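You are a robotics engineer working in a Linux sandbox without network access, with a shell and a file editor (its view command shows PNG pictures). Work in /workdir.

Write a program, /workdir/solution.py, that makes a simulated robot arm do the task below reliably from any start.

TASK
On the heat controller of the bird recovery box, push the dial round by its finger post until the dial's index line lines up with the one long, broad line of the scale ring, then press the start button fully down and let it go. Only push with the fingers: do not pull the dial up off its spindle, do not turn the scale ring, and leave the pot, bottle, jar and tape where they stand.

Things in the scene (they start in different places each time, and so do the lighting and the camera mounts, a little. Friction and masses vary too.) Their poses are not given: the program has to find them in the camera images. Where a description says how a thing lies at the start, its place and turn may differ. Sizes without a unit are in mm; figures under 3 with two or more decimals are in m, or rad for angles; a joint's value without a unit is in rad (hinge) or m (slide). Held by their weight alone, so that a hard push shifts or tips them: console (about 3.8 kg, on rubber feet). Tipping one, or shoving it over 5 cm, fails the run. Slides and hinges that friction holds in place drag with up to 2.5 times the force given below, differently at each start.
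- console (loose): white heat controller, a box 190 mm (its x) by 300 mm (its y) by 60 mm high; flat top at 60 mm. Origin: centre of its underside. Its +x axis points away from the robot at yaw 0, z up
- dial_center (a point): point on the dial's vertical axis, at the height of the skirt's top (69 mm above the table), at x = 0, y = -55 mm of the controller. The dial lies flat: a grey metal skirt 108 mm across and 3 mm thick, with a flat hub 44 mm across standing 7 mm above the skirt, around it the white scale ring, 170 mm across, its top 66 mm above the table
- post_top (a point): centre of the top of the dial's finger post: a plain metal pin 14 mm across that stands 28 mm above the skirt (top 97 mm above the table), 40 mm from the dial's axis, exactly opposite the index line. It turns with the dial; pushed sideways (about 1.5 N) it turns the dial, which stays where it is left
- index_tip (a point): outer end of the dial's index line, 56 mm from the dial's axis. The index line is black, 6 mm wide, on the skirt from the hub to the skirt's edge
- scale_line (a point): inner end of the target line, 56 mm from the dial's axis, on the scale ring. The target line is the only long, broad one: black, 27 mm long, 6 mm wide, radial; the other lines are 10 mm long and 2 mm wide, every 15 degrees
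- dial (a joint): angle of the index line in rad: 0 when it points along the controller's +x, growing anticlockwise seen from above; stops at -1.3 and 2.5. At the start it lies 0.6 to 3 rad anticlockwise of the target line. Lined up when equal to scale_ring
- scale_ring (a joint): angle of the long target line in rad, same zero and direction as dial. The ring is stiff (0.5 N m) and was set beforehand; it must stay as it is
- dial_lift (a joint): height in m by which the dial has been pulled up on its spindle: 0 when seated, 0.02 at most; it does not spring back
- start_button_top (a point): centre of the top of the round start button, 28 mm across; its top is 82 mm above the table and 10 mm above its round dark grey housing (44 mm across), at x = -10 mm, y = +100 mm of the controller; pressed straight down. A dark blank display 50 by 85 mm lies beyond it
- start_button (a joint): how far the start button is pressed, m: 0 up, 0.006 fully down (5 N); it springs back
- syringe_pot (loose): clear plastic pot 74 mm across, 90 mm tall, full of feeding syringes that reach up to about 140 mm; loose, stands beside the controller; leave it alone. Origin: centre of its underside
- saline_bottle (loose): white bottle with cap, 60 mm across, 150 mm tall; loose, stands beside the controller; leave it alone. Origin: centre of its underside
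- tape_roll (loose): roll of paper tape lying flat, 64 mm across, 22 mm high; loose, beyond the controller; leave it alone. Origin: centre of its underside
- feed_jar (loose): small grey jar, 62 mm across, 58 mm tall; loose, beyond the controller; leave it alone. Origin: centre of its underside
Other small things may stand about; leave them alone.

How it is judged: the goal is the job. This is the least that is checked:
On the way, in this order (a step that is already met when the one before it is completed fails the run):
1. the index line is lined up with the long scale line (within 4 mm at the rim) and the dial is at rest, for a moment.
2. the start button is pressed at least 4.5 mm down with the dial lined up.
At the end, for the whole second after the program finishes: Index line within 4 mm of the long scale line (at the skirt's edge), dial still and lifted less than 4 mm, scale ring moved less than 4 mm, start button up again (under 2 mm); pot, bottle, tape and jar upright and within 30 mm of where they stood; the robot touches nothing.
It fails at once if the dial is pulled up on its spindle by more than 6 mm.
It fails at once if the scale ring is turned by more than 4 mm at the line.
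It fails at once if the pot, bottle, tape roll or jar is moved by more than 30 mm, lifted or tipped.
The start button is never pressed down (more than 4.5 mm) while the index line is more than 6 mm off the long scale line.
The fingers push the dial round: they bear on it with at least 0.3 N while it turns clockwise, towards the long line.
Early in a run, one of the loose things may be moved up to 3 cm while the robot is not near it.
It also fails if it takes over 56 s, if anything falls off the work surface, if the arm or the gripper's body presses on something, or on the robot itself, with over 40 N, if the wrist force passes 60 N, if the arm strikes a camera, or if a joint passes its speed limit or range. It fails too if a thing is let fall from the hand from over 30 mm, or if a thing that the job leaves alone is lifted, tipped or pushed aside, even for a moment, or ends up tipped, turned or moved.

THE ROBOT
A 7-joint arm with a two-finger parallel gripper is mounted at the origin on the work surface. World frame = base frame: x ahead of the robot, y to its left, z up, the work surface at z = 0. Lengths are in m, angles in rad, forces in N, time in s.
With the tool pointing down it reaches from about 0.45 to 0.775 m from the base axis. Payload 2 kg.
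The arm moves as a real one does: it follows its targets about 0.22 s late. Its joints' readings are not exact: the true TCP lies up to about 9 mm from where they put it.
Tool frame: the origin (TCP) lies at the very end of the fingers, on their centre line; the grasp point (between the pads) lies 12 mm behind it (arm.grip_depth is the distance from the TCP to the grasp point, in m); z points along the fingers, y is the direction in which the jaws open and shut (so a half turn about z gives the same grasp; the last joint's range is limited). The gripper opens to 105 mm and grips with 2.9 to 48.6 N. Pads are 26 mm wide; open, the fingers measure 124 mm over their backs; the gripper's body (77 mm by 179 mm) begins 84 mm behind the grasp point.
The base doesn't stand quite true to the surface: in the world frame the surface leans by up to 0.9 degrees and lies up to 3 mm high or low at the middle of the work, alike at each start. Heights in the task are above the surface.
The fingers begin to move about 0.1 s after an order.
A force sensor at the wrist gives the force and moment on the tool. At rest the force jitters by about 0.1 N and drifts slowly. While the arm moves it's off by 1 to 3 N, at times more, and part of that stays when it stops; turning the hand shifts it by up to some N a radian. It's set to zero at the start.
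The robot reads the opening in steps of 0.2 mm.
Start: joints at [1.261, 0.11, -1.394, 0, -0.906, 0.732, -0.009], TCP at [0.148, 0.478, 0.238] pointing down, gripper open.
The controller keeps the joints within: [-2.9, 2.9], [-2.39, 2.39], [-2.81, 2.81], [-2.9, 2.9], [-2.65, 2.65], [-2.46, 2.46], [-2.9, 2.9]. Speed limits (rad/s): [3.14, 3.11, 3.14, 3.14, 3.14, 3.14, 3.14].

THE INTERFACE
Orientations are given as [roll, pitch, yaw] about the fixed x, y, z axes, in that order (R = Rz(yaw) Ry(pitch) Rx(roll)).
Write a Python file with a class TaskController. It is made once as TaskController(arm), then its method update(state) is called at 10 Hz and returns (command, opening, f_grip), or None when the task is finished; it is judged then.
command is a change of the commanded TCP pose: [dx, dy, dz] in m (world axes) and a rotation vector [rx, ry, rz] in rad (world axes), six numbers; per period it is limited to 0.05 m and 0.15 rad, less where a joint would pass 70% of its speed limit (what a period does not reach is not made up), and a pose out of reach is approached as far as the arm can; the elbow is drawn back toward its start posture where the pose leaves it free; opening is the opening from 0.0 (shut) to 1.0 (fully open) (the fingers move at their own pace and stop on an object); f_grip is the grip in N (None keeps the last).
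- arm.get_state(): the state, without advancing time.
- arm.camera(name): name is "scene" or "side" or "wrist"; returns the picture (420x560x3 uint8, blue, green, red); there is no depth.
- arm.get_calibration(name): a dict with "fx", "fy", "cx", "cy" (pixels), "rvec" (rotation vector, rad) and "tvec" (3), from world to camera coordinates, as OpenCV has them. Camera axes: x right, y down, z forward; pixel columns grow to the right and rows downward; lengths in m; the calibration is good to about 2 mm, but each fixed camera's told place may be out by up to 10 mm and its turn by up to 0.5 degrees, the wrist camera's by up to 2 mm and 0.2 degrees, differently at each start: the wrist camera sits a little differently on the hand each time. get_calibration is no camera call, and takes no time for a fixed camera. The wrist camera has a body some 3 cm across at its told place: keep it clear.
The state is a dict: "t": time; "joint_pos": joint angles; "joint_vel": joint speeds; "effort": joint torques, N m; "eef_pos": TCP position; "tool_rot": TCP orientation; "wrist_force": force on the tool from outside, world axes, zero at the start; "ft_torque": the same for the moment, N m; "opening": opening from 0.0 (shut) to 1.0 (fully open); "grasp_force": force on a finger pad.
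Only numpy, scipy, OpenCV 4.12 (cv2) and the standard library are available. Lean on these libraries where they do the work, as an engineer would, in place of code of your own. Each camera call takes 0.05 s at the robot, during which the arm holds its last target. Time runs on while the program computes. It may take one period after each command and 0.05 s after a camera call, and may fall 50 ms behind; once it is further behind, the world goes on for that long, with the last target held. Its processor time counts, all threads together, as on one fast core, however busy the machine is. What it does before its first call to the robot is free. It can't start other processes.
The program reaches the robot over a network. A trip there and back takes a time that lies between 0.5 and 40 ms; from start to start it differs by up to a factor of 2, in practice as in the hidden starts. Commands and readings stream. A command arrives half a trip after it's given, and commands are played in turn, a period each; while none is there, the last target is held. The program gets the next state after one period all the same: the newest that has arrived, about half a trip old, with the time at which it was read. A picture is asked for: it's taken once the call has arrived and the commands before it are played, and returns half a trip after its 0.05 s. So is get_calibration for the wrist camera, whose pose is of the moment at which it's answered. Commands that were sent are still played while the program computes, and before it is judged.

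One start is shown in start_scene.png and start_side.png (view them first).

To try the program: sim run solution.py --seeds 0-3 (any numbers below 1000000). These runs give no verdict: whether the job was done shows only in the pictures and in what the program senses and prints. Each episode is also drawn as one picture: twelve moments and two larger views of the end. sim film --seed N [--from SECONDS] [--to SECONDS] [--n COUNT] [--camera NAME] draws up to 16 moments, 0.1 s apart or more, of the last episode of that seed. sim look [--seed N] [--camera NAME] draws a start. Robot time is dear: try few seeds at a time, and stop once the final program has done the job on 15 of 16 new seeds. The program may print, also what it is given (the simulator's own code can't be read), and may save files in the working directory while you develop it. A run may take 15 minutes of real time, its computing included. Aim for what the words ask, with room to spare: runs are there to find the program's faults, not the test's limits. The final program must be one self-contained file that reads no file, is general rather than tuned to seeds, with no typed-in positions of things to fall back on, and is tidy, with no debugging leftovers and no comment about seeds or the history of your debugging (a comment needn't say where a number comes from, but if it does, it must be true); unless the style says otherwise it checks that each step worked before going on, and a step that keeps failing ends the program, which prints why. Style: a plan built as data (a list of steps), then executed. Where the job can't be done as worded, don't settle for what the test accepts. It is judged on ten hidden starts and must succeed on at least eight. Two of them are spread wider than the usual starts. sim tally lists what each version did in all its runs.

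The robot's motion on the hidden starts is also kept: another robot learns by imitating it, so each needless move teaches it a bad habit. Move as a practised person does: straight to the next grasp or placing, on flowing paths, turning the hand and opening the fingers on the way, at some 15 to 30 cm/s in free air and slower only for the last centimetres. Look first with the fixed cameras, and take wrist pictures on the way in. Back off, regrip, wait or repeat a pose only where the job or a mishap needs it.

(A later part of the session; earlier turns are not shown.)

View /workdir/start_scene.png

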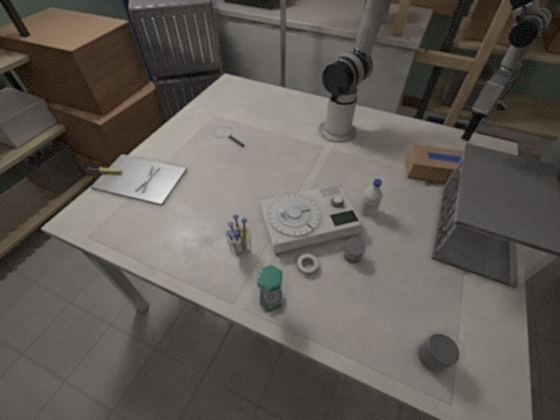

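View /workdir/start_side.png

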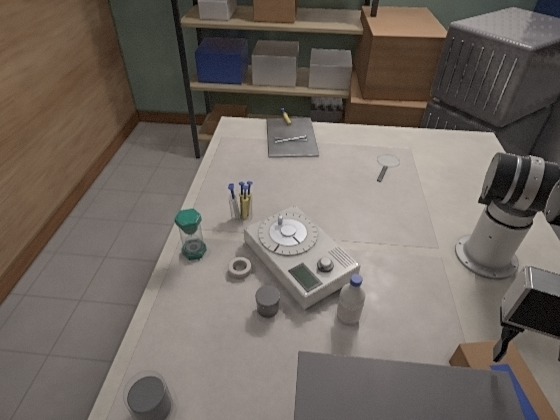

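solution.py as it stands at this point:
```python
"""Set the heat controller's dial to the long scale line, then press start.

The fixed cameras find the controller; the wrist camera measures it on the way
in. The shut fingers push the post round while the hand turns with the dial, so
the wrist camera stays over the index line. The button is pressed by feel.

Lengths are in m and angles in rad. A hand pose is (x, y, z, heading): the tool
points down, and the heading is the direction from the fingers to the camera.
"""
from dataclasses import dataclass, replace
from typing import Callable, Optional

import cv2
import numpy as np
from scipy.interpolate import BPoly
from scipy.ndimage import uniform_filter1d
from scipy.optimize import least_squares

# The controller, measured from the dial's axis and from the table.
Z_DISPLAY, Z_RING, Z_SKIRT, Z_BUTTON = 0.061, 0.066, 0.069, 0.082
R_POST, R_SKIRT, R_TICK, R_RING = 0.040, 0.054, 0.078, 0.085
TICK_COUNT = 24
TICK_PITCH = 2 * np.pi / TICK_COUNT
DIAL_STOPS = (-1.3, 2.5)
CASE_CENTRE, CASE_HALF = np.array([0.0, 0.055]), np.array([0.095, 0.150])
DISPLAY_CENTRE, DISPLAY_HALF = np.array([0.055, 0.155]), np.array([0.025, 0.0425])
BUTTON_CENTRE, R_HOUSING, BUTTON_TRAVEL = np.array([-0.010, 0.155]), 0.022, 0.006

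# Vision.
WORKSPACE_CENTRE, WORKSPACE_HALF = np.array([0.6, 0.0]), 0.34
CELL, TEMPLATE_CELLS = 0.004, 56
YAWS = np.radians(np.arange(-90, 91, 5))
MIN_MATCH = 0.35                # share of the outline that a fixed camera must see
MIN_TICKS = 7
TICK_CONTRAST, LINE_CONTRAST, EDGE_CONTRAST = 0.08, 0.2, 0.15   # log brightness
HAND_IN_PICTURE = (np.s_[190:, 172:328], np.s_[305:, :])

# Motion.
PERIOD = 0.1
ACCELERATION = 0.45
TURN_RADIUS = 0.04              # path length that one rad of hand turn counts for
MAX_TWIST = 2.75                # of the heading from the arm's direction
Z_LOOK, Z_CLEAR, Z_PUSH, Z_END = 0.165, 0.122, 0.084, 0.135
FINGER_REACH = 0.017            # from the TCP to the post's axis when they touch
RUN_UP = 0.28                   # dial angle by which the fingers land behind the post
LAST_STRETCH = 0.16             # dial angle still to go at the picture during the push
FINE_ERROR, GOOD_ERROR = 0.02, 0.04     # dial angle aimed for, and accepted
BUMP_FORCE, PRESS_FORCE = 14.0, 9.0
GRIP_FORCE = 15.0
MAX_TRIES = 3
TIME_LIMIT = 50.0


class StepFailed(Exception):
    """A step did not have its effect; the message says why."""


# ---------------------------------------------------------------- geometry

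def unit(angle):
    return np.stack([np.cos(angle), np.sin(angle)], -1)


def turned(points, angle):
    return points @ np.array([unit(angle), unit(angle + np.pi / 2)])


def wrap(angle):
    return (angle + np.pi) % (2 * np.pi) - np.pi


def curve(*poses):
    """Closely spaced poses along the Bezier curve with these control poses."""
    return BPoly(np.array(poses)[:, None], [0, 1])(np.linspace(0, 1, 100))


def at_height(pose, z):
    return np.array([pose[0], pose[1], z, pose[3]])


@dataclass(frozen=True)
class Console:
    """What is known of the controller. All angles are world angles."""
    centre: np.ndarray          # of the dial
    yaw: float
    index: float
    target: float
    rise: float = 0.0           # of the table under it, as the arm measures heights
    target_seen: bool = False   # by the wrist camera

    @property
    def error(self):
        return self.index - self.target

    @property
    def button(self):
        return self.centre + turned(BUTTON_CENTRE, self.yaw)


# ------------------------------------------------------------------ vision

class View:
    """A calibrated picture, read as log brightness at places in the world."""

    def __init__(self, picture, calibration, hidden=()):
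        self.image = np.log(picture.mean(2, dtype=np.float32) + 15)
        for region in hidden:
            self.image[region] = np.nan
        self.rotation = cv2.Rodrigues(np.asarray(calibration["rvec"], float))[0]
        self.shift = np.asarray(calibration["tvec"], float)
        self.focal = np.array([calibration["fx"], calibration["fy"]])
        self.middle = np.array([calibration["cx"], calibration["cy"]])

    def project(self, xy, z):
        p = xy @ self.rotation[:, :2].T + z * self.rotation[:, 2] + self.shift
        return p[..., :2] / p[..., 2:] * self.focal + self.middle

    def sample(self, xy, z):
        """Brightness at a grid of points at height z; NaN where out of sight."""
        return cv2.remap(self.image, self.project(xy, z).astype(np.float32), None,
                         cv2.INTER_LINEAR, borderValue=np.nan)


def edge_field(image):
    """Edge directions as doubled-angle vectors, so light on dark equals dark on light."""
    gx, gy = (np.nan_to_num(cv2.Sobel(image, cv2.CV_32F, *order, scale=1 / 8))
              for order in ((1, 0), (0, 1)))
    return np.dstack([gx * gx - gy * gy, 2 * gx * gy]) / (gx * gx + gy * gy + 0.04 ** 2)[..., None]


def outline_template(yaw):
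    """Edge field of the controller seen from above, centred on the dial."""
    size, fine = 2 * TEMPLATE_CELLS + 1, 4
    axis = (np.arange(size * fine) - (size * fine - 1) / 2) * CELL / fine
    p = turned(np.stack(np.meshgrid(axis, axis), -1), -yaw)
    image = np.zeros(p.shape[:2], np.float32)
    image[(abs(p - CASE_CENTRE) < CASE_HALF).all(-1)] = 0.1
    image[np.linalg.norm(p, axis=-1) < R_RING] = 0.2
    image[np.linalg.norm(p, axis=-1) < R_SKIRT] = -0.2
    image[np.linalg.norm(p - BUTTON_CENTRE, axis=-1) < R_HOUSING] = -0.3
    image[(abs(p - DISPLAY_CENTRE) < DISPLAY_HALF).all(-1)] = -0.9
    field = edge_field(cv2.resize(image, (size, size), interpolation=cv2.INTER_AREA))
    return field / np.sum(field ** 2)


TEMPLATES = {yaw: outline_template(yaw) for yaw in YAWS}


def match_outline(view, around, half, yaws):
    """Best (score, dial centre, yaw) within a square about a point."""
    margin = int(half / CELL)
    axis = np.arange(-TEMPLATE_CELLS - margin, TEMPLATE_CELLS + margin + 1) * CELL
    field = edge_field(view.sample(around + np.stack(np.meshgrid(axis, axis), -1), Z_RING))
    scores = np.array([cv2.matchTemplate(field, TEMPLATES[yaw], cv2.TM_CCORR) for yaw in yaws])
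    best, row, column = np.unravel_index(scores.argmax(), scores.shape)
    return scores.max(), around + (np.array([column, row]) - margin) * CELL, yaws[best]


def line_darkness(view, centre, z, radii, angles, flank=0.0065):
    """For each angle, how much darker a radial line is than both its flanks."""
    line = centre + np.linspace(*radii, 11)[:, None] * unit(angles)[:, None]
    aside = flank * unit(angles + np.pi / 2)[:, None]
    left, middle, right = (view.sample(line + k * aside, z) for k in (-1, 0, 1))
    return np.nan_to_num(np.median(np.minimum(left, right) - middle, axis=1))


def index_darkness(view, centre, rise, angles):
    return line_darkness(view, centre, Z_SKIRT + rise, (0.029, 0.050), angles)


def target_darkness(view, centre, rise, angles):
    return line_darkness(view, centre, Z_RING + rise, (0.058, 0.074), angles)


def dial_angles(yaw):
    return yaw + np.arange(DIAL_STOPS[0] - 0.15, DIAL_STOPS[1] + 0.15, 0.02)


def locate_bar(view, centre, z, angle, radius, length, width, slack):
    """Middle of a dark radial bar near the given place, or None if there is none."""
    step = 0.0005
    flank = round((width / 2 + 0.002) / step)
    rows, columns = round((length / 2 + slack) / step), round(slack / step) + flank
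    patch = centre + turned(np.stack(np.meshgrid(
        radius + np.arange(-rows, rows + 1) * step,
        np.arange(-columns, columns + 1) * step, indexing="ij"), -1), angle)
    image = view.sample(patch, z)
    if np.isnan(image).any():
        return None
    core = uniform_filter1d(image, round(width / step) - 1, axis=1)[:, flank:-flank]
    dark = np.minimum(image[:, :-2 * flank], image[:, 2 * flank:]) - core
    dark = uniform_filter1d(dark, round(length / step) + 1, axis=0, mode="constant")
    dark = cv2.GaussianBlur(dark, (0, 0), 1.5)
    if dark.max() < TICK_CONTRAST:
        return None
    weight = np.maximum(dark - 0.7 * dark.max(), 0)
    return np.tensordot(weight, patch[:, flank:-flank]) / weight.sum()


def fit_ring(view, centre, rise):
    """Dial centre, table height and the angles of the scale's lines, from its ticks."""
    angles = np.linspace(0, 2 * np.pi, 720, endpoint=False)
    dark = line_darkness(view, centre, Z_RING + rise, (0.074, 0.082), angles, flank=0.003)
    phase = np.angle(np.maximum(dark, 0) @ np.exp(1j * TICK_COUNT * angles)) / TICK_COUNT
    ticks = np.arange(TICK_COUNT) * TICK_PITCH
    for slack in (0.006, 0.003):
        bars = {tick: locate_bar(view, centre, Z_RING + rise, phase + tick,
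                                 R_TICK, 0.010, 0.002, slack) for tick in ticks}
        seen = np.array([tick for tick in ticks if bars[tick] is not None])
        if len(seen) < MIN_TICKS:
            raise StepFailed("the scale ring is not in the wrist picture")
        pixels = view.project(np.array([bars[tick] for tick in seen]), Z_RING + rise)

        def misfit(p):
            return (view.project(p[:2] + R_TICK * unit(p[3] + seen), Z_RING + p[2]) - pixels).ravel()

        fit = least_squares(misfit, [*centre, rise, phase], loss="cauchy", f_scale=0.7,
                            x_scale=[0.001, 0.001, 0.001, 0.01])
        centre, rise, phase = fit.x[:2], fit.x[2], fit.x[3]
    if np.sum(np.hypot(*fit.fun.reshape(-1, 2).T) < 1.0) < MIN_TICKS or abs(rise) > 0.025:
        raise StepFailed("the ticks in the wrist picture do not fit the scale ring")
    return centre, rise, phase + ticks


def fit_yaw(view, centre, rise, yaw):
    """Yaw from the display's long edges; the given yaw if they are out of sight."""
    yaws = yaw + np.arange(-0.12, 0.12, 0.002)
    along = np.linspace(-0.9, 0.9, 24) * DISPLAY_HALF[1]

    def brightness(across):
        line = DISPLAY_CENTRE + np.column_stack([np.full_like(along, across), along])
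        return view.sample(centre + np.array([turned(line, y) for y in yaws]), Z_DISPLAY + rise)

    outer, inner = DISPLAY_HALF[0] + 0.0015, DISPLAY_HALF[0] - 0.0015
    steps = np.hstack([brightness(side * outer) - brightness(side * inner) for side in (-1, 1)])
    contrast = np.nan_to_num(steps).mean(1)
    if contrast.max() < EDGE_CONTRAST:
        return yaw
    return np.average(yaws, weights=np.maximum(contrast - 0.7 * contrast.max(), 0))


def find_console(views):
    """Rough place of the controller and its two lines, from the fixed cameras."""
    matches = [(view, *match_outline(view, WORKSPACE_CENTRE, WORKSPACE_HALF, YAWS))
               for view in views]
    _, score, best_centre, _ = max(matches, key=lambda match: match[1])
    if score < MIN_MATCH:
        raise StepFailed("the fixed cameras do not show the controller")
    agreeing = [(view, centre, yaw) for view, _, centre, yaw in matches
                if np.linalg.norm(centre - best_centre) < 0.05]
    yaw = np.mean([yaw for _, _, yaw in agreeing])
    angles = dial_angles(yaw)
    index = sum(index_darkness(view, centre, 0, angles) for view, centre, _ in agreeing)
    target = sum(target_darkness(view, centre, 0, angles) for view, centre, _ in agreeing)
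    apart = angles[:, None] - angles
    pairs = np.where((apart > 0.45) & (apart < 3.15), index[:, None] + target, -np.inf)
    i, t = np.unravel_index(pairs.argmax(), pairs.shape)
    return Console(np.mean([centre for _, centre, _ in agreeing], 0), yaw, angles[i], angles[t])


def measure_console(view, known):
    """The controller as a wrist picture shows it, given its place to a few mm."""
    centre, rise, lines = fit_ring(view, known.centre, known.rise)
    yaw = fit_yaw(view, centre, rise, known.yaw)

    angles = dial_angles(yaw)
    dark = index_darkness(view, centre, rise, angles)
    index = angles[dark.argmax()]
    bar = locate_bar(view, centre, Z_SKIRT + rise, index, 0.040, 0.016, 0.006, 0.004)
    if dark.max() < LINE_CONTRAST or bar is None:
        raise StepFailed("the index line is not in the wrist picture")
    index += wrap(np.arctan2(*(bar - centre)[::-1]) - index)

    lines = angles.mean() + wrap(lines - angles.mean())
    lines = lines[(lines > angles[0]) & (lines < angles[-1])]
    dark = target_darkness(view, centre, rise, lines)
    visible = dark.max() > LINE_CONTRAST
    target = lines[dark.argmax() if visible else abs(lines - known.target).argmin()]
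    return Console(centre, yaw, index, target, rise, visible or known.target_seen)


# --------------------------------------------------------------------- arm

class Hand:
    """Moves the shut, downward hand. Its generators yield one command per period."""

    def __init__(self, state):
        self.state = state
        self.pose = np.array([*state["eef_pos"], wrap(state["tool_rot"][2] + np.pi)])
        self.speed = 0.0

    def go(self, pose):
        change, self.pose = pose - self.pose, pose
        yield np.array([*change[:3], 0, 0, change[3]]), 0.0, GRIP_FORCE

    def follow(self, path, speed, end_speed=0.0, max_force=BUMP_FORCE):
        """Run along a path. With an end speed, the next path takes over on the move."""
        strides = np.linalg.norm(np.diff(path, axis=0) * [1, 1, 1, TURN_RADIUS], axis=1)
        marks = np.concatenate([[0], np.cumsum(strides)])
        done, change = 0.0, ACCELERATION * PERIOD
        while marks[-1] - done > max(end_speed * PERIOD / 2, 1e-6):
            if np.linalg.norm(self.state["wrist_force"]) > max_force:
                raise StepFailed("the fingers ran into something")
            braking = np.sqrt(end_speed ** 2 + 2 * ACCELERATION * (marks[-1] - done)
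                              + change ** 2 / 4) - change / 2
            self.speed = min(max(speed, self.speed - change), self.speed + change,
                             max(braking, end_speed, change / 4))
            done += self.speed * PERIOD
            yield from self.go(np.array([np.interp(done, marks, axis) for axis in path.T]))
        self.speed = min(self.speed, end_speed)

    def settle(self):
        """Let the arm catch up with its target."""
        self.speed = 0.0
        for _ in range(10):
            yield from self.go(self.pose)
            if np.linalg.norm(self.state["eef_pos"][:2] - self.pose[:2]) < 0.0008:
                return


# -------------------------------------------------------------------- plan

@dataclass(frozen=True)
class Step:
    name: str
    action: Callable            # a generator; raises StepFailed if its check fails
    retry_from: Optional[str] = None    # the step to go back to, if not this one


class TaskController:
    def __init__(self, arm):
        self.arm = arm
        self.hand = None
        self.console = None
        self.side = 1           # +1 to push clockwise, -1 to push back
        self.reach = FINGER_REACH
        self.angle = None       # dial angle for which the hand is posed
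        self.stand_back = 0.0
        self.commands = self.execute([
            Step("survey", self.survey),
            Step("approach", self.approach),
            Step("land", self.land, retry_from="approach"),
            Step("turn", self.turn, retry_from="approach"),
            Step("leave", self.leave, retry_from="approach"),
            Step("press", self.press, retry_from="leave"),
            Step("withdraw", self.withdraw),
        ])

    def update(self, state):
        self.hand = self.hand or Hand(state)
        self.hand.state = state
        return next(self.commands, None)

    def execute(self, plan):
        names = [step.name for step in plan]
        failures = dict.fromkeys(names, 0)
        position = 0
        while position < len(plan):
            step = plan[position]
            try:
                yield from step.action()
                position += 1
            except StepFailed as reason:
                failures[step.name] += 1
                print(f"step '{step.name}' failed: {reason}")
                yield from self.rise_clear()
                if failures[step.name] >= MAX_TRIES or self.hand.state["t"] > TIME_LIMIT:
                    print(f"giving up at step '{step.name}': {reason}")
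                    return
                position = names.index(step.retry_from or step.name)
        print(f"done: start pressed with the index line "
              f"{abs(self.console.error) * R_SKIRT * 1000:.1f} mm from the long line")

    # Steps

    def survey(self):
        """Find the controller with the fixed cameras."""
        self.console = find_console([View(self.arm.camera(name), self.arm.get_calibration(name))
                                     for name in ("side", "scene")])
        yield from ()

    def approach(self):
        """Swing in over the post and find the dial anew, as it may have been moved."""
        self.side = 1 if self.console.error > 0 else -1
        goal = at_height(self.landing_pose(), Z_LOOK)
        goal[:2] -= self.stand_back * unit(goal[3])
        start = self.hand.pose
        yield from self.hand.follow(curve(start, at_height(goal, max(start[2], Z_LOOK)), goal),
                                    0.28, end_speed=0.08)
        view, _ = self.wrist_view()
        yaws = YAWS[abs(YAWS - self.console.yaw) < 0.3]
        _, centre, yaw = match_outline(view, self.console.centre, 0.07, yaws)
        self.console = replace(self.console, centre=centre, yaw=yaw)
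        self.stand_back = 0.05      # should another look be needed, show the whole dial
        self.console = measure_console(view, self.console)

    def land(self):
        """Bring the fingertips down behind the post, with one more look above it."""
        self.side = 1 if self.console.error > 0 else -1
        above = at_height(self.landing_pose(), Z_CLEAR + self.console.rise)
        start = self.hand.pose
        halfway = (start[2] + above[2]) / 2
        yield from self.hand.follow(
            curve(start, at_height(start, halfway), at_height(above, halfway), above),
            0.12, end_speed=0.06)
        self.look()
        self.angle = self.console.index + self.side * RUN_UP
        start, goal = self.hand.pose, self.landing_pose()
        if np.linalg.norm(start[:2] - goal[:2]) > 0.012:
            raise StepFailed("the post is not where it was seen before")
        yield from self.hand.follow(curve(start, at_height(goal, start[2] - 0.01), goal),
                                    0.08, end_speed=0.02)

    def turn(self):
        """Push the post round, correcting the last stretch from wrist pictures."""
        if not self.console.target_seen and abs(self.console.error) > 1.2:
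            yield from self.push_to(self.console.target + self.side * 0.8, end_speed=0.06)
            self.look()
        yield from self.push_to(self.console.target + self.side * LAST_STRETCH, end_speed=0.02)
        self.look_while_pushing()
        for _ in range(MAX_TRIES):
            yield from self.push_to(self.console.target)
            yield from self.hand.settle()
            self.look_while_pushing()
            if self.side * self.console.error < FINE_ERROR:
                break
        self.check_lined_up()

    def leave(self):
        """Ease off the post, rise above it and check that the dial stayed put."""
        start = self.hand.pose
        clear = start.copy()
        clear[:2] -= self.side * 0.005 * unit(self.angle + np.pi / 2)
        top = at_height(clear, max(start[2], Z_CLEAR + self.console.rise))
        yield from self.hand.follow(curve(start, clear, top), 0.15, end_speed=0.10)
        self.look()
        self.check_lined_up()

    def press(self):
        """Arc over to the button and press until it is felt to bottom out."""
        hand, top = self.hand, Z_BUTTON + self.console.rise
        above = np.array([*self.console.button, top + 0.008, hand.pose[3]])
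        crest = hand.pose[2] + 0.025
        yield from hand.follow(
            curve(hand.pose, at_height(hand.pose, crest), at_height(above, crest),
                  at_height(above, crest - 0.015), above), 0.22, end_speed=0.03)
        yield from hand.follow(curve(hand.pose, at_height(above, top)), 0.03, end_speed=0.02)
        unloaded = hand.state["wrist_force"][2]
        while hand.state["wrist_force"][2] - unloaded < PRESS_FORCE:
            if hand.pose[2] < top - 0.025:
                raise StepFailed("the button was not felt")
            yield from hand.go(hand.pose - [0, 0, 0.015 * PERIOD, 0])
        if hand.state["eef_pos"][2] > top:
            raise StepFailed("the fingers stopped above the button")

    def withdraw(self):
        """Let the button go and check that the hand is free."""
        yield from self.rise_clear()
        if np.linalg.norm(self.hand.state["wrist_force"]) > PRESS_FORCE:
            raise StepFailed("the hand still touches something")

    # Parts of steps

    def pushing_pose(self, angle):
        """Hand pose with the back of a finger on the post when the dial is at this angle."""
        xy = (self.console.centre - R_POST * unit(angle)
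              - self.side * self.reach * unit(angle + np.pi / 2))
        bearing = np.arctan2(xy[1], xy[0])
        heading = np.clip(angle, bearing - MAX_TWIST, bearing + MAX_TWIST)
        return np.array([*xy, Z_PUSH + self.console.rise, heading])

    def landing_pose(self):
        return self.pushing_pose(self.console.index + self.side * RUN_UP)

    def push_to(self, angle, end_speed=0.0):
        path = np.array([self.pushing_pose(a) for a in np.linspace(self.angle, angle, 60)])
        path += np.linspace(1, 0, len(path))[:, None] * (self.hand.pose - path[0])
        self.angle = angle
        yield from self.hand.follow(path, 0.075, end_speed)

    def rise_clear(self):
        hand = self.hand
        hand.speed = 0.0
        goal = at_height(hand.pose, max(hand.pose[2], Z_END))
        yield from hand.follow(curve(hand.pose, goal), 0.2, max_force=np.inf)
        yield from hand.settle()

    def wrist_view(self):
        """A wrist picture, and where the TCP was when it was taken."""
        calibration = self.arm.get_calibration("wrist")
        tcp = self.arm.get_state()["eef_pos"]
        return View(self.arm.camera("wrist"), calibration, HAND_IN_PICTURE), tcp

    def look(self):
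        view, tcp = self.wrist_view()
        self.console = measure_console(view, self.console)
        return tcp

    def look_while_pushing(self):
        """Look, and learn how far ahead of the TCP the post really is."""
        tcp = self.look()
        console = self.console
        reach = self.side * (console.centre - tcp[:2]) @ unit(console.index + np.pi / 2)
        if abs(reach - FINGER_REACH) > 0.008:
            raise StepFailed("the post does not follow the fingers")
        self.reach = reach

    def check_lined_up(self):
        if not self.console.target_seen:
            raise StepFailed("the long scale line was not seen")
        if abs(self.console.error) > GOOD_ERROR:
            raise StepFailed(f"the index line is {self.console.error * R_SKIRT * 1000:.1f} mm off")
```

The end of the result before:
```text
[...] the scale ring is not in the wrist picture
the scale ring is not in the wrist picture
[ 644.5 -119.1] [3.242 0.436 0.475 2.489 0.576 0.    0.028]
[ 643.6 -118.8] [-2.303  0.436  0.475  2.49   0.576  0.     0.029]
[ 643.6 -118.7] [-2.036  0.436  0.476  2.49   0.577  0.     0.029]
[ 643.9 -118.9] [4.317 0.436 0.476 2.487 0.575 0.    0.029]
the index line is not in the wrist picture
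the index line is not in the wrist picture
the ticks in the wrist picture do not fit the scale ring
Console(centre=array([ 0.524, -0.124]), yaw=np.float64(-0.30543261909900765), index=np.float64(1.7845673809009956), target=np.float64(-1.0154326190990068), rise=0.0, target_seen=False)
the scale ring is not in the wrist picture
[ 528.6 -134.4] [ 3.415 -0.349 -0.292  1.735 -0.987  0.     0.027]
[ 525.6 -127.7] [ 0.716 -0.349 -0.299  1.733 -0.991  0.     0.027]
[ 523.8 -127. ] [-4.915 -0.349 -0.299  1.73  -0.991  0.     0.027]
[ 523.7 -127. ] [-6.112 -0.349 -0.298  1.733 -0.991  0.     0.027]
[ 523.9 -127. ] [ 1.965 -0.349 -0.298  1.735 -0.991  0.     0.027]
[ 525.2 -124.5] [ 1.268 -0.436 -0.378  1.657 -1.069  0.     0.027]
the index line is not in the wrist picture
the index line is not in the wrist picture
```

```bash
cd /workdir; cat > t5.py <<'E'
import pickle,glob,time
from solution import *
f=sorted(glob.glob('data/p1*'))[2]
log,pics,fx,est=pickle.load(open(f,'rb'))
k=find_console([View(*fx[k]) for k in('side','scene')])
v=View(*pics[8][:2],HAND_IN_PICTURE)
s,c,y=match_outline(v,k.centre,.07,YAWS[abs(YAWS-k.yaw)<.3]);print(s,c,y)
# capture range
for f in sorted(glob.glob('data/p1*')):
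  log,pics,fx,est=pickle.load(open(f,'rb'))
  for n in (2,8):
    v=View(*pics[n][:2],HAND_IN_PICTURE)
    c0=fit_ring(View(*pics[5][:2],HAND_IN_PICTURE),match_outline(View(*pics[2][:2],HAND_IN_PICTURE),est[0],.07,YAWS)[1],.003)[0]
    out=[]
    for r in (2,4,6,8):
        ok=0
        for a in range(12):
            try: ok+=np.linalg.norm(fit_ring(v,c0+r*1e-3*unit(a*.5236),0)[0]-c0)<.004
            except StepFailed: pass
        out.append(int(ok))
    print(n,out)
E
python3 t5.py
```

```text
0.4085462 [ 0.654 -0.122] 0.5235987755982988
2 [12, 12, 12, 9]
8 [12, 12, 12, 8]
2 [12, 12, 11, 8]
8 [12, 12, 10, 7]
2 [12, 12, 12, 9]
8 [12, 12, 12, 7]
2 [12, 12, 11, 10]
8 [12, 10, 8, 7]
```

```bash
cd /workdir; python3 - <<'E'
s=open('solution.py').read()
a=s.index('def fit_ring');b=s.index('    ticks = np.arange(TICK_COUNT)')
s=s[:a]+'''def find_ticks(view, around, rise):
    """The centre near a point about which the ticks repeat best, and one tick's angle."""
    axis = np.linspace(-0.014, 0.014, 15)
    centres = around + np.stack(np.meshgrid(axis, axis), -1).reshape(-1, 2)
    angles = np.linspace(0, 2 * np.pi, 360, endpoint=False)
    circles = view.sample(centres[:, None] + R_TICK * unit(angles), Z_RING + rise)
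    dark = np.minimum(np.roll(circles, 3, 1), np.roll(circles, -3, 1)) - circles
    waves = np.sum(np.nan_to_num(dark).clip(0, 0.3) * np.exp(1j * TICK_COUNT * angles), axis=1)
    best = abs(waves).argmax()
    return centres[best], np.angle(waves[best]) / TICK_COUNT


def fit_ring(view, around, rise):
    """Dial centre, table height and the angles of the scale's lines, from its ticks."""
    centre, phase = find_ticks(view, around, rise)
'''+s[b:]
s=s.replace("radii, angles, flank=0.0065):","radii, angles):").replace("aside = flank * unit","aside = 0.0065 * unit").replace("given its place to a few mm","given its place to about a cm")
open('solution.py','w').write(s)
E
sed -i 's/(2,4,6,8)/(2,6,10,14,18)/' t5.py; python3 t5.py; cat solution.py tail.py > dev.py; sim run dev.py --seeds 9-10
```

```text
0.4085462 [ 0.654 -0.122] 0.5235987755982988
2 [12, 12, 12, 12, 12]
8 [12, 12, 12, 12, 12]
2 [12, 12, 12, 12, 11]
8 [12, 12, 12, 12, 11]
2 [12, 12, 12, 12, 12]
8 [12, 12, 12, 12, 11]
2 [12, 12, 12, 12, 12]
8 [12, 12, 12, 12, 11]
seed 9: ran (12.43 s, 0.31 s of it while the program computed)
  peaks (forces smoothed over 0.04 s; joint_speed as a share of its limit): {'wrist_N': 19.24, 'joint_speed': 0.4}
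  printed:
      survey Console(centre=array([ 0.638, -0.098]), yaw=np.float64(0.4363323129985824), index=np.float64(2.4663323129985852), target=np.float64(0.5663323129985838), rise=0.0, target_seen=False)
      t=3.7 c=[ 644.1 -119.1] dz=4.1 yaw=0.476 ix=2.489 tg=0.576 err=103.3mm seen=False reach=17.0 cpu=0.02
      t=4.2 c=[ 643.8 -119.1] dz=4.0 yaw=0.475 ix=2.487 tg=0.575 err=103.3mm seen=False reach=17.0 cpu=0.02
      t=5.8 c=[ 644.5 -119.7] dz=4.1 yaw=0.475 ix=1.715 tg=0.581 err=61.3mm seen=True reach=17.0 cpu=0.02
      t=6.4 c=[ 644.7 -120.4] dz=4.3 yaw=0.475 ix=1.121 tg=0.571 err=29.7mm seen=True reach=17.0 cpu=0.02
      t=7.3 c=[ 644.6 -120.9] dz=4.7 yaw=0.476 ix=0.573 tg=0.577 err=-0.2mm seen=True reach=14.2 cpu=0.02
      t=7.8 c=[ 644.7 -120.9] dz=5.2 yaw=0.475 ix=0.561 tg=0.577 err=-0.9mm seen=True reach=14.4 cpu=0.02
    done: start pressed with the index line 0.9 mm from the long line
      file 17992147259 maxFz 18.8 minz 73.2 J7 2.76
seed 10: ran (11.98 s, 0.32 s of it while the program computed)
  peaks (forces smoothed over 0.04 s; joint_speed as a share of its limit): {'wrist_N': 21.2, 'joint_speed': 0.43}
  printed:
      survey Console(centre=array([ 0.536, -0.158]), yaw=np.float64(-0.3490658503988659), index=np.float64(0.8609341496011365), target=np.float64(-0.5190658503988648), rise=0.0, target_seen=False)
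      t=3.7 c=[ 536.4 -178.3] dz=4.1 yaw=-0.331 ix=0.908 tg=-0.513 err=76.8mm seen=True reach=17.0 cpu=0.02
      t=4.2 c=[ 536.8 -179.3] dz=2.3 yaw=-0.332 ix=0.908 tg=-0.513 err=76.7mm seen=True reach=17.0 cpu=0.02
      t=6.1 c=[ 538.  -177.5] dz=3.1 yaw=-0.332 ix=-0.009 tg=-0.512 err=27.2mm seen=True reach=17.0 cpu=0.02
      t=7.0 c=[ 538.5 -177.2] dz=3.4 yaw=-0.332 ix=-0.512 tg=-0.513 err=0.0mm seen=True reach=16.3 cpu=0.02
      t=7.4 c=[ 538.5 -177.2] dz=3.5 yaw=-0.332 ix=-0.521 tg=-0.513 err=-0.4mm seen=True reach=17.4 cpu=0.02
    done: start pressed with the index line 0.4 mm from the long line
      file 17992147242 maxFz 20.9 minz 75.2 J7 1.59
seed 9 drawn, picture: /workdir/pics/film_20_9.png
seed 10 drawn, picture: /workdir/pics/film_20_10.png
2 run
```

```bash
cd /workdir; cat > t6.py <<'E'
import pickle,glob,sys
from solution import *
np.set_printoptions(suppress=True,linewidth=200)
for f in sorted(glob.glob('data/r_*'))[int(sys.argv[1]):][:int(sys.argv[2])]:
    log,pics,cal,c=pickle.load(open(f,'rb'));print(f,c.button)
    prev=None
    for st,p in log:
        e=st['eef_pos'];v=0 if prev is None else np.linalg.norm(e-prev['eef_pos'])/(st['t']-prev['t']);prev=st
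        if st['t']>3: print(f"{st['t']:.2f} v={v:.3f} r={np.linalg.norm(e[:2]-c.centre)*1e3:.1f} btn={((e[:2]-c.button)*1e3).round(1)} z={(e[2]-c.rise)*1e3:.1f} zc={(p[2]-c.rise)*1e3:.1f} h={wrap(st['tool_rot'][2]+np.pi):.2f}",st['wrist_force'].round(1))
E
python3 t6.py -2 2
```

View /workdir/pics/film_20_9.png

```text
Traceback (most recent call last):
  File "/workdir/t6.py", line 5, in <module>
    log,pics,cal,c=pickle.load(open(f,'rb'));print(f,c.button)
                   ~~~~~~~~~~~^^^^^^^^^^^^^^
ModuleNotFoundError: No module named 'program'
```

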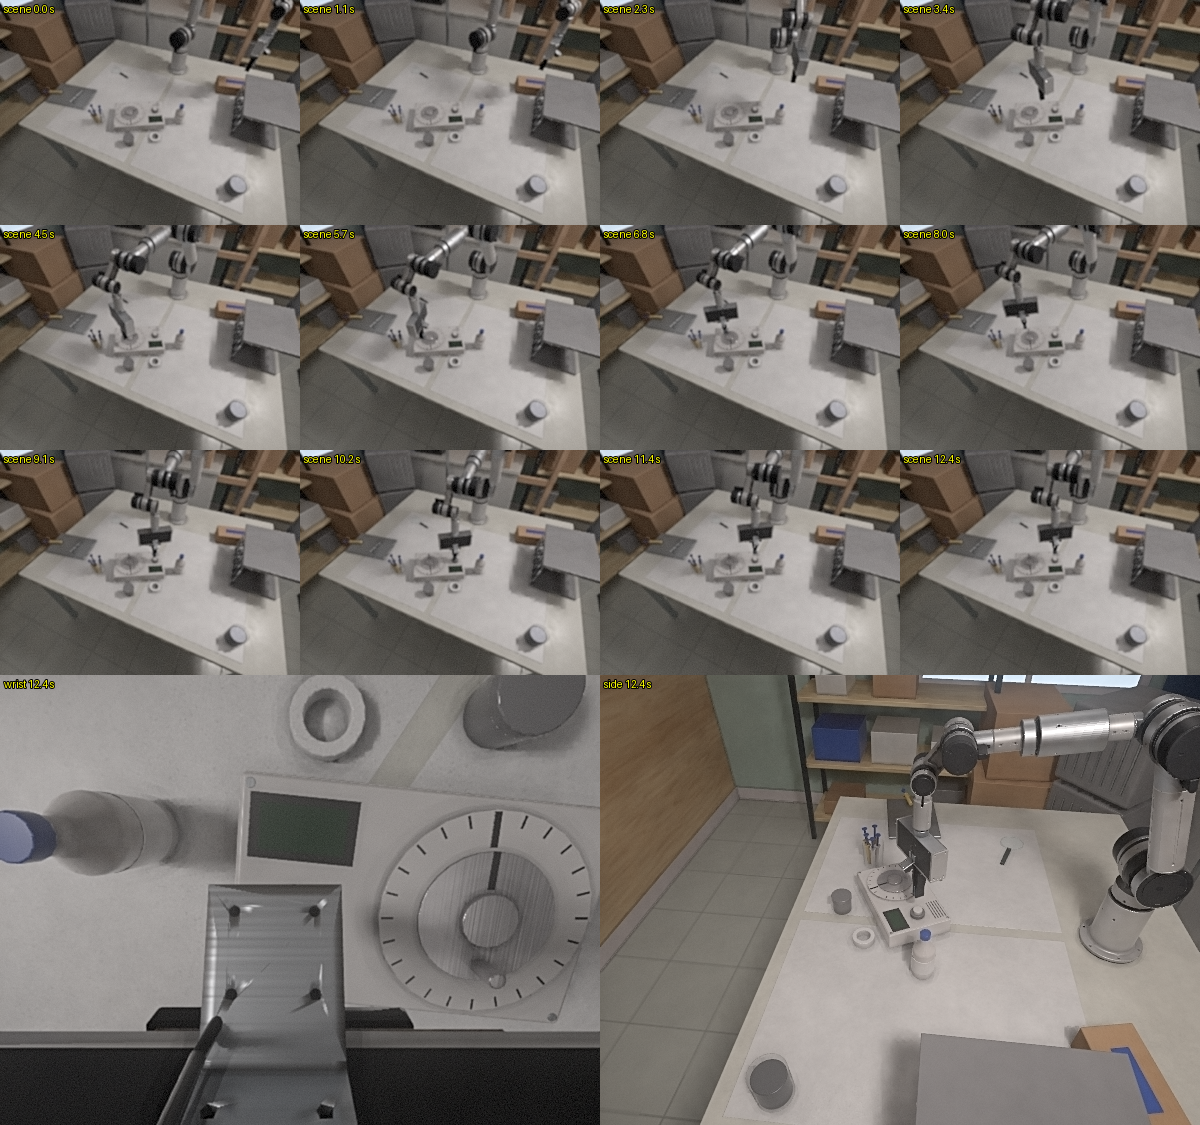

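```bash
cd /workdir; sed -i 's/^np.set_print/import solution;sys.modules["program"]=solution\nnp.set_print/' t6.py; python3 t6.py -2 2
```

```text
data/r_1799214724292204065.pkl [ 0.5796354  -0.02737079]
3.02 v=0.278 r=169.6 btn=[-139.7  -11.7] z=215.6 zc=204.3 h=1.17 [ 1.5  1.2 -0.5]
3.12 v=0.278 r=142.1 btn=[-126.   -35.8] z=212.7 zc=199.1 h=1.17 [-0.6 -0.8 -0.8]
3.22 v=0.279 r=114.7 btn=[-112.3  -59.8] z=209.4 zc=192.7 h=1.16 [-0.6 -0.8  0.8]
3.32 v=0.279 r=87.5 btn=[-98.6 -83.7] z=205.3 zc=185.4 h=1.16 [-0.4  0.5 -0.9]
3.42 v=0.274 r=61.3 btn=[ -85.2 -107.1] z=200.2 zc=176.9 h=1.15 [-0.3  0.5  0.1]
3.52 v=0.255 r=38.4 btn=[ -73.1 -128.6] z=193.9 zc=167.1 h=1.15 [-0.7 -1.3 -0.5]
3.62 v=0.220 r=22.2 btn=[ -63.1 -146.7] z=186.4 zc=161.5 h=1.14 [ 0.9 -0.3 -0. ]
3.72 v=0.173 r=18.0 btn=[ -56. -160.] z=177.9 zc=150.1 h=1.14 [ 0.8 -1.5  0.9]
3.88 v=0.101 r=21.9 btn=[ -50.2 -169.7] z=166.6 zc=141.2 h=1.14 [-0.4 -0.6  0.6]
3.98 v=0.076 r=24.1 btn=[ -46.7 -173.2] z=160.9 zc=131.9 h=1.15 [0.4 0.9 0.1]
4.08 v=0.094 r=28.9 btn=[ -43.1 -178.6] z=154.1 zc=123.1 h=1.16 [-0.1  0.8 -0.5]
4.17 v=0.114 r=35.6 btn=[ -41.4 -185.4] z=145.1 zc=115.1 h=1.17 [0.5 0.2 1.2]
4.33 v=0.108 r=42.0 btn=[ -42.3 -191.8] z=130.3 zc=107.1 h=1.18 [-0.9  0.1  0.1]
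4.42 v=0.072 r=43.8 btn=[ -42.1 -193.5] z=123.4 zc=99.1 h=1.18 [-0.3 -0.9  0.1]
4.53 v=0.073 r=44.5 btn=[ -41.7 -194.3] z=116.2 zc=91.1 h=1.19 [-1.1 -0.   0.5]
4.62 v=0.079 r=44.8 btn=[ -41.7 -194.6] z=108.2 zc=84.2 h=1.19 [ 0.8 -0.7  0.4]
4.72 v=0.081 r=45.0 btn=[ -41.8 -194.8] z=100.1 zc=82.7 h=1.19 [ 0.1 -0.5 -0.6]
4.83 v=0.076 r=45.1 btn=[ -42.  -194.8] z=92.5 zc=82.7 h=1.19 [0.8 0.1 0.5]
4.92 v=0.054 r=45.0 btn=[ -42.3 -194.8] z=87.1 zc=82.7 h=1.18 [0.  0.7 0. ]
5.03 v=0.039 r=45.1 btn=[ -44.  -194.8] z=83.6 zc=82.7 h=1.14 [-1.2 -1.3  0.5]
5.12 v=0.056 r=45.0 btn=[ -48.1 -194.2] z=79.8 zc=82.7 h=1.05 [-1.  -0.1 -1.6]
5.22 v=0.040 r=45.3 btn=[ -52.  -193.7] z=79.0 zc=82.7 h=0.95 [-0.4 -0.6  0.1]
5.33 v=0.031 r=45.5 btn=[ -55.  -193.1] z=79.4 zc=82.7 h=0.83 [ 3.5 -2.6 -1.9]
5.42 v=0.046 r=45.5 btn=[ -59.2 -191.6] z=79.5 zc=82.7 h=0.70 [ 1.5 -3.9 -4.6]
5.53 v=0.054 r=45.8 btn=[ -64.2 -189.4] z=79.5 zc=82.7 h=0.58 [ 2.8 -0.7 -2. ]
5.62 v=0.050 r=46.7 btn=[ -68.7 -187.4] z=79.8 zc=82.7 h=0.45 [ 2.5 -0.  -1.6]
5.72 v=0.050 r=47.8 btn=[ -73.2 -185.2] z=80.0 zc=82.7 h=0.32 [ 3.3 -1.5 -0.7]
5.83 v=0.053 r=47.8 btn=[ -76.9 -181.4] z=80.0 zc=82.7 h=0.19 [ 1.6 -3.7 -1.2]
5.92 v=0.059 r=47.6 btn=[ -80.4 -176.6] z=79.9 zc=82.7 h=0.06 [ 0.3 -2.6  0.8]
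6.03 v=0.059 r=47.4 btn=[ -83.2 -171.5] z=79.9 zc=82.7 h=-0.06 [-0.7 -1.4  0.5]
6.12 v=0.058 r=47.2 btn=[ -85.4 -166.1] z=79.8 zc=83.2 h=-0.19 [-2.5 -3.4 -0.2]
6.28 v=0.039 r=46.9 btn=[ -86.8 -160.5] z=79.7 zc=83.6 h=-0.31 [-1.  -3.   0.7]
6.38 v=0.033 r=46.7 btn=[ -87.2 -157.2] z=79.7 zc=83.6 h=-0.38 [-1.5 -2.6 -0.7]
6.47 v=0.039 r=46.3 btn=[ -87.2 -153.3] z=79.8 zc=83.6 h=-0.44 [-2.5 -2.4  0.3]
6.58 v=0.028 r=45.9 btn=[ -87.  -150.6] z=79.8 zc=83.6 h=-0.48 [-2.8 -1.2 -1. ]
6.67 v=0.016 r=45.4 btn=[ -86.5 -149. ] z=80.2 zc=83.6 h=-0.50 [-1.3 -1.8 -2.2]
6.78 v=0.023 r=44.3 btn=[ -85.4 -147.6] z=81.5 zc=83.6 h=-0.51 [-0.8 -1.9 -1.9]
6.88 v=0.019 r=43.7 btn=[ -84.7 -146.3] z=82.7 zc=83.6 h=-0.51 [-0.1 -1.6 -1.6]
6.97 v=0.011 r=43.5 btn=[ -84.4 -145.4] z=83.4 zc=87.0 h=-0.51 [-0.3 -1.7 -1.7]
7.13 v=0.005 r=43.5 btn=[ -84.3 -144.8] z=83.8 zc=95.9 h=-0.51 [ 0.3 -1.4 -1.6]
7.23 v=0.010 r=43.9 btn=[ -84.7 -144.7] z=84.7 zc=109.3 h=-0.51 [ 0.6 -1.7 -1.5]
7.33 v=0.036 r=45.6 btn=[ -86.4 -144.1] z=87.8 zc=121.8 h=-0.51 [ 0.9  0.5 -0.1]
7.43 v=0.092 r=46.0 btn=[ -86.7 -144.2] z=97.0 zc=130.9 h=-0.51 [ 0.5 -0.  -1.2]
7.58 v=0.120 r=44.3 btn=[ -85.3 -146.7] z=114.7 zc=135.7 h=-0.51 [0.5 0.8 0.2]
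7.68 v=0.084 r=43.7 btn=[ -84.6 -146.4] z=123.0 zc=138.5 h=-0.51 [ 1.4 -0.9  0.2]
7.78 v=0.112 r=40.2 btn=[ -79.9 -139.3] z=130.3 zc=139.8 h=-0.52 [ 0.6 -0.4  0.9]
7.88 v=0.189 r=38.6 btn=[ -70.5 -124.8] z=137.8 zc=139.7 h=-0.52 [ 0.1 -0.4  0.5]
7.98 v=0.207 r=46.7 btn=[ -60.4 -107.2] z=141.8 zc=138.2 h=-0.52 [ 0.9 -1.8  0.6]
8.08 v=0.209 r=62.0 btn=[-51.  -88.6] z=143.1 zc=134.6 h=-0.51 [1.1 1.1 0.4]
8.18 v=0.213 r=80.1 btn=[-41.2 -69.7] z=142.9 zc=126.6 h=-0.51 [-0.7  1.3  1.5]
8.28 v=0.218 r=99.4 btn=[-30. -51.] z=141.4 zc=113.8 h=-0.51 [0.1 0.5 1.1]
8.38 v=0.216 r=119.0 btn=[-19.1 -32.9] z=137.1 zc=101.2 h=-0.51 [0.7 1.8 0.3]
8.48 v=0.194 r=135.7 btn=[-10.6 -17.5] z=128.7 zc=92.7 h=-0.51 [1.8 0.1 1. ]
8.58 v=0.165 r=146.6 btn=[-5.2 -7.7] z=116.7 zc=90.0 h=-0.51 [0.  0.3 0.2]
8.68 v=0.118 r=152.3 btn=[ 0.3 -3.2] z=107.3 zc=87.0 h=-0.51 [ 0.5  0.4 -0.7]
8.78 v=0.085 r=154.1 btn=[ 0.7 -1.5] z=99.0 zc=84.0 h=-0.51 [ 0.9  0.2 -1.4]
8.88 v=0.058 r=154.6 btn=[ 0.3 -0.8] z=93.2 zc=82.0 h=-0.51 [ 0.   0.6 -0.2]
8.98 v=0.040 r=155.0 btn=[ 0.4 -0.4] z=89.3 zc=80.5 h=-0.51 [ 0.8  0.7 -0. ]
9.08 v=0.032 r=155.2 btn=[ 0.3 -0.2] z=86.0 zc=79.0 h=-0.51 [1.  0.1 0.3]
9.18 v=0.025 r=155.4 btn=[0.2 0. ] z=83.6 zc=77.5 h=-0.51 [ 1.3 -0.  -0.1]
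9.28 v=0.019 r=155.5 btn=[0.2 0.1] z=81.7 zc=76.0 h=-0.51 [0.8 0.4 0.8]
9.38 v=0.014 r=155.5 btn=[0.3 0.1] z=80.2 zc=74.5 h=-0.51 [ 0.3 -0.6  2. ]
9.48 v=0.015 r=155.5 btn=[0.3 0.1] z=78.7 zc=73.0 h=-0.51 [ 0.1 -1.   2.4]
9.58 v=0.015 r=155.5 btn=[0.3 0.1] z=77.2 zc=71.5 h=-0.51 [-0.1 -0.3  3.6]
9.68 v=0.015 r=155.5 btn=[0.3 0.1] z=75.6 zc=70.0 h=-0.51 [ 0.1 -0.1  4.8]
9.78 v=0.003 r=155.5 btn=[0.4 0.1] z=75.3 zc=74.5 h=-0.51 [-2.8 -0.8 15.9]
9.88 v=0.001 r=155.5 btn=[0.4 0.1] z=75.2 zc=83.5 h=-0.51 [-3.9 -0.6 20.9]
9.98 v=0.000 r=155.5 btn=[0.4 0.1] z=75.2 zc=97.0 h=-0.51 [-4.1 -0.5 20.5]
10.08 v=0.001 r=155.5 btn=[0.4 0.1] z=75.4 zc=112.5 h=-0.51 [-2.6 -1.  14.6]
10.18 v=0.038 r=155.5 btn=[0.2 0.1] z=79.2 zc=123.5 h=-0.51 [ 1.7 -0.7  2.1]
10.28 v=0.120 r=155.0 btn=[-2.3  0.3] z=90.9 zc=130.0 h=-0.51 [-0.4 -0.1  0.1]
10.38 v=0.160 r=155.4 btn=[-0.5  0.2] z=106.8 zc=131.5 h=-0.51 [ 2.6 -0.   0. ]
10.48 v=0.129 r=155.7 btn=[0.8 0.1] z=119.7 zc=131.5 h=-0.51 [ 2.  -0.7  0. ]
10.58 v=0.071 r=155.7 btn=[0.9 0.1] z=126.8 zc=131.5 h=-0.51 [ 1.   0.2 -0.1]
10.68 v=0.029 r=155.6 btn=[0.4 0.2] z=129.7 zc=131.5 h=-0.51 [0.5 0.  0.1]
data/r_1799214725915050466.pkl [0.56490106 0.01232231]
3.01 v=0.279 r=189.4 btn=[-14.3  31.1] z=215.4 zc=203.3 h=2.29 [-0.3  0.7 -0.8]
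3.11 v=0.279 r=162.5 btn=[ 4.6 10.8] z=212.6 zc=198.4 h=2.33 [-1.7  0.9  0.1]
3.21 v=0.279 r=135.9 btn=[23.6 -9.5] z=209.3 zc=192.1 h=2.38 [-0.9  0.4 -0.1]
3.31 v=0.280 r=110.1 btn=[ 42.5 -29.7] z=205.3 zc=185.0 h=2.43 [0.3 1.  0.9]
3.41 v=0.277 r=85.7 btn=[ 61.1 -49.6] z=200.3 zc=176.8 h=2.47 [-0.4  0.   0.6]
3.51 v=0.261 r=65.1 btn=[ 78.3 -68.2] z=194.1 zc=167.1 h=2.52 [-2.6  0.1  1.1]
3.61 v=0.227 r=50.8 btn=[ 92.7 -84.1] z=186.7 zc=159.8 h=2.55 [-1.2  0.5  0.4]
3.71 v=0.183 r=44.1 btn=[103.6 -96.2] z=178.1 zc=148.4 h=2.58 [-0.7 -1.2 -0.1]
3.87 v=0.113 r=42.3 btn=[ 112.1 -105.9] z=165.8 zc=139.6 h=2.60 [-0.3  0.1  0.7]
3.97 v=0.072 r=42.0 btn=[ 114.  -108.9] z=159.5 zc=130.5 h=2.60 [-0.8  1.1 -0.6]
4.07 v=0.095 r=42.8 btn=[ 117.9 -113.6] z=152.3 zc=121.6 h=2.60 [-0.4  1.6 -0.5]
4.17 v=0.115 r=43.1 btn=[ 121.  -120.3] z=143.4 zc=113.6 h=2.59 [-0.3  1.   1.4]
4.32 v=0.104 r=43.4 btn=[ 122.8 -127.5] z=129.7 zc=105.6 h=2.58 [-0.5  0.7 -0. ]
4.42 v=0.076 r=43.3 btn=[ 122.9 -129.1] z=122.3 zc=97.6 h=2.58 [-0.3  2.3  0.1]
4.52 v=0.074 r=43.3 btn=[ 122.9 -129.5] z=114.9 zc=89.6 h=2.58 [-0.6  1.4  0.3]
4.62 v=0.080 r=43.1 btn=[ 122.8 -129.6] z=106.9 zc=83.5 h=2.58 [-0.5  1.1  0.1]
4.72 v=0.081 r=43.0 btn=[ 122.6 -129.7] z=98.8 zc=83.4 h=2.58 [ 0.8  0.4 -0.2]
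4.82 v=0.074 r=42.7 btn=[ 122.3 -129.8] z=91.4 zc=83.3 h=2.58 [ 0.1  1.  -0.1]
4.92 v=0.052 r=42.1 btn=[ 121.9 -132. ] z=86.7 zc=83.3 h=2.57 [-0.2  2.1  0.2]
5.02 v=0.051 r=42.0 btn=[ 121.7 -136.7] z=85.0 zc=83.2 h=2.53 [-0.   0.7 -1.3]
5.12 v=0.056 r=41.9 btn=[ 120.7 -142.1] z=84.2 zc=83.1 h=2.45 [-0.8  1.5  0.8]
5.22 v=0.053 r=42.1 btn=[ 119.5 -147.2] z=82.9 zc=83.1 h=2.34 [1.9 2.3 1.3]
5.32 v=0.057 r=42.1 btn=[ 117.5 -152. ] z=80.5 zc=83.0 h=2.23 [2.7 1.1 0.4]
5.42 v=0.056 r=42.0 btn=[ 114.7 -156.6] z=79.1 zc=82.9 h=2.10 [3.  2.2 1.7]
5.52 v=0.052 r=42.3 btn=[ 111.7 -160.9] z=79.0 zc=82.9 h=1.98 [-0.1  3.3  2.6]
5.62 v=0.051 r=42.6 btn=[ 108.5 -164.8] z=79.0 zc=82.8 h=1.85 [2.5 1.7 0.5]
5.72 v=0.053 r=42.7 btn=[ 104.4 -168.1] z=79.0 zc=82.8 h=1.72 [ 3.1 -1.5  0. ]
5.82 v=0.053 r=42.8 btn=[  99.9 -171. ] z=79.1 zc=82.8 h=1.60 [ 3.  -0.  -0.5]
5.97 v=0.045 r=42.9 btn=[  93.5 -173.9] z=79.1 zc=82.8 h=1.44 [ 2.8 -1.  -0.7]
6.08 v=0.035 r=43.0 btn=[  90.1 -175. ] z=79.1 zc=82.9 h=1.35 [ 3.4 -2.7 -0.8]
6.17 v=0.046 r=43.0 btn=[  85.6 -175.9] z=79.1 zc=82.9 h=1.24 [ 2.6 -3.6 -1. ]
6.28 v=0.053 r=42.8 btn=[  80.4 -176.1] z=79.2 zc=82.9 h=1.12 [ 2.2 -3.6 -0.7]
6.38 v=0.055 r=42.7 btn=[  74.9 -175.6] z=79.2 zc=83.0 h=1.00 [ 1.8 -4.1 -1.7]
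6.53 v=0.050 r=42.5 btn=[  67.6 -174. ] z=79.2 zc=83.1 h=0.84 [ 1.9 -2.4 -1.9]
6.62 v=0.039 r=42.8 btn=[  63.9 -173. ] z=79.1 zc=83.1 h=0.75 [ 0.5 -1.  -2. ]
6.72 v=0.037 r=43.4 btn=[  60.3 -172. ] z=79.2 zc=83.1 h=0.67 [ 1.5 -1.9 -0.6]
6.83 v=0.029 r=44.1 btn=[  57.5 -171.3] z=79.5 zc=83.1 h=0.61 [ 1.6 -1.  -0.3]
6.92 v=0.017 r=44.5 btn=[  55.9 -170.8] z=79.7 zc=83.1 h=0.59 [ 1.3 -1.6 -0.4]
7.03 v=0.019 r=45.1 btn=[  54.3 -170.4] z=80.6 zc=83.1 h=0.57 [ 0.6 -2.2 -2.1]
7.12 v=0.017 r=44.5 btn=[  53.7 -169.2] z=81.8 zc=83.1 h=0.57 [ 0.  -2.9 -1.7]
7.22 v=0.015 r=43.4 btn=[  53.7 -168. ] z=82.7 zc=83.1 h=0.57 [ 0.2 -2.7 -1.5]
7.33 v=0.011 r=42.6 btn=[  53.8 -167.1] z=83.2 zc=86.5 h=0.57 [-0.3 -2.7 -0.8]
7.48 v=0.005 r=42.1 btn=[  53.8 -166.4] z=83.5 zc=95.4 h=0.57 [-0.5 -2.8 -1.1]
7.58 v=0.002 r=42.2 btn=[  53.6 -166.3] z=83.4 zc=108.8 h=0.57 [ 0.4 -1.9 -1.3]
7.68 v=0.029 r=42.2 btn=[  53.4 -166.2] z=86.3 zc=121.4 h=0.57 [-0.5 -1.9 -1.8]
7.78 v=0.096 r=41.8 btn=[  54.5 -166.5] z=95.9 zc=130.3 h=0.57 [-0.9 -0.4 -0.7]
7.93 v=0.123 r=40.7 btn=[  57.5 -167.3] z=114.1 zc=135.0 h=0.57 [ 0.2 -0.5 -0. ]
8.03 v=0.085 r=41.2 btn=[  55.6 -166.6] z=122.3 zc=137.9 h=0.57 [-0.2 -1.8 -1.1]
8.13 v=0.120 r=36.6 btn=[  54.3 -159.6] z=131.9 zc=139.2 h=0.57 [ 0.6 -1.5  0. ]
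8.23 v=0.187 r=33.4 btn=[  47.8 -142.9] z=137.2 zc=139.4 h=0.57 [ 1.8 -1.3 -1. ]
8.33 v=0.215 r=40.2 btn=[  41.1 -122.5] z=139.1 zc=138.2 h=0.57 [ 0.2 -1.1 -0.3]
8.43 v=0.222 r=55.6 btn=[  34.3 -101.4] z=140.1 zc=135.3 h=0.57 [-0.8 -1.4 -1.2]
8.53 v=0.219 r=74.2 btn=[ 27.5 -80.6] z=140.4 zc=129.1 h=0.57 [-1.6 -1.2  1.3]
8.63 v=0.218 r=94.1 btn=[ 20.8 -59.9] z=139.2 zc=117.9 h=0.57 [-0.9  0.5 -0.6]
8.73 v=0.216 r=114.3 btn=[ 14.2 -39.6] z=135.9 zc=104.6 h=0.57 [-1.3 -0.   0.5]
8.83 v=0.201 r=132.6 btn=[  8.1 -21.7] z=129.2 zc=94.8 h=0.57 [-0.9 -0.8  0.2]
8.93 v=0.174 r=146.2 btn=[ 2.1 -9.4] z=118.4 zc=90.0 h=0.57 [-0.7  0.6 -0.8]
9.03 v=0.111 r=152.1 btn=[ 0.4 -3.5] z=109.2 zc=87.0 h=0.57 [-1.2 -0.5 -1.6]
9.13 v=0.082 r=153.9 btn=[ 0.5 -1.4] z=101.3 zc=84.0 h=0.57 [-1.5 -1.2 -0.1]
9.23 v=0.070 r=154.6 btn=[ 0.1 -0.8] z=94.3 zc=82.0 h=0.57 [-0.2 -0.7 -0.1]
9.33 v=0.050 r=154.9 btn=[ 0.1 -0.5] z=89.4 zc=80.5 h=0.57 [-1.1 -0.5 -0.8]
9.43 v=0.035 r=155.1 btn=[ 0.1 -0.2] z=85.9 zc=79.0 h=0.57 [-1.1 -1.  -0.3]
9.53 v=0.024 r=155.2 btn=[ 0.1 -0. ] z=83.5 zc=77.5 h=0.57 [-0.5 -0.9 -0.2]
9.63 v=0.019 r=155.3 btn=[0.2 0.1] z=81.6 zc=76.0 h=0.57 [-0.6 -0.5  0. ]
9.73 v=0.017 r=155.4 btn=[0.2 0.2] z=79.9 zc=74.5 h=0.57 [-0.5 -0.9  0.4]
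9.83 v=0.014 r=155.4 btn=[0.2 0.2] z=78.5 zc=73.0 h=0.57 [-1.1 -1.3  2.2]
9.93 v=0.014 r=155.4 btn=[0.2 0.2] z=77.1 zc=71.5 h=0.57 [-1.  -1.4  3. ]
10.03 v=0.015 r=155.4 btn=[0.3 0.2] z=75.6 zc=70.0 h=0.57 [-0.8 -1.5  3.4]
10.13 v=0.015 r=155.3 btn=[0.3 0.2] z=74.1 zc=68.5 h=0.57 [-1.4 -1.6  4.6]
10.23 v=0.008 r=155.3 btn=[0.4 0.2] z=73.3 zc=73.0 h=0.57 [-3.6 -1.9 15.4]
10.33 v=0.001 r=155.3 btn=[0.4 0.2] z=73.2 zc=82.0 h=0.57 [-4.6 -2.  18.8]
10.43 v=0.000 r=155.3 btn=[0.4 0.2] z=73.2 zc=95.5 h=0.57 [-4.6 -2.  18.6]
10.53 v=0.002 r=155.3 btn=[0.3 0.2] z=73.4 zc=111.0 h=0.57 [-2.7 -1.9 12. ]
10.63 v=0.043 r=155.4 btn=[0.1 0.2] z=77.7 zc=121.9 h=0.57 [ 1.7 -1.4  0.5]
10.73 v=0.124 r=156.7 btn=[-2.3  0.2] z=89.8 zc=128.4 h=0.57 [-0.2 -1.2 -0.9]
10.83 v=0.160 r=155.7 btn=[-0.4  0.2] z=105.7 zc=129.8 h=0.57 [ 0.1 -1.1  0.3]
10.93 v=0.127 r=155.1 btn=[0.9 0.2] z=118.3 zc=129.8 h=0.57 [-0.3 -1.6  0.8]
11.03 v=0.070 r=155.1 btn=[0.9 0.2] z=125.3 zc=129.8 h=0.57 [-0.6 -0.4 -0.2]
11.13 v=0.028 r=155.3 btn=[0.4 0.2] z=128.1 zc=129.8 h=0.57 [-1.  -0.9  0.3]
```

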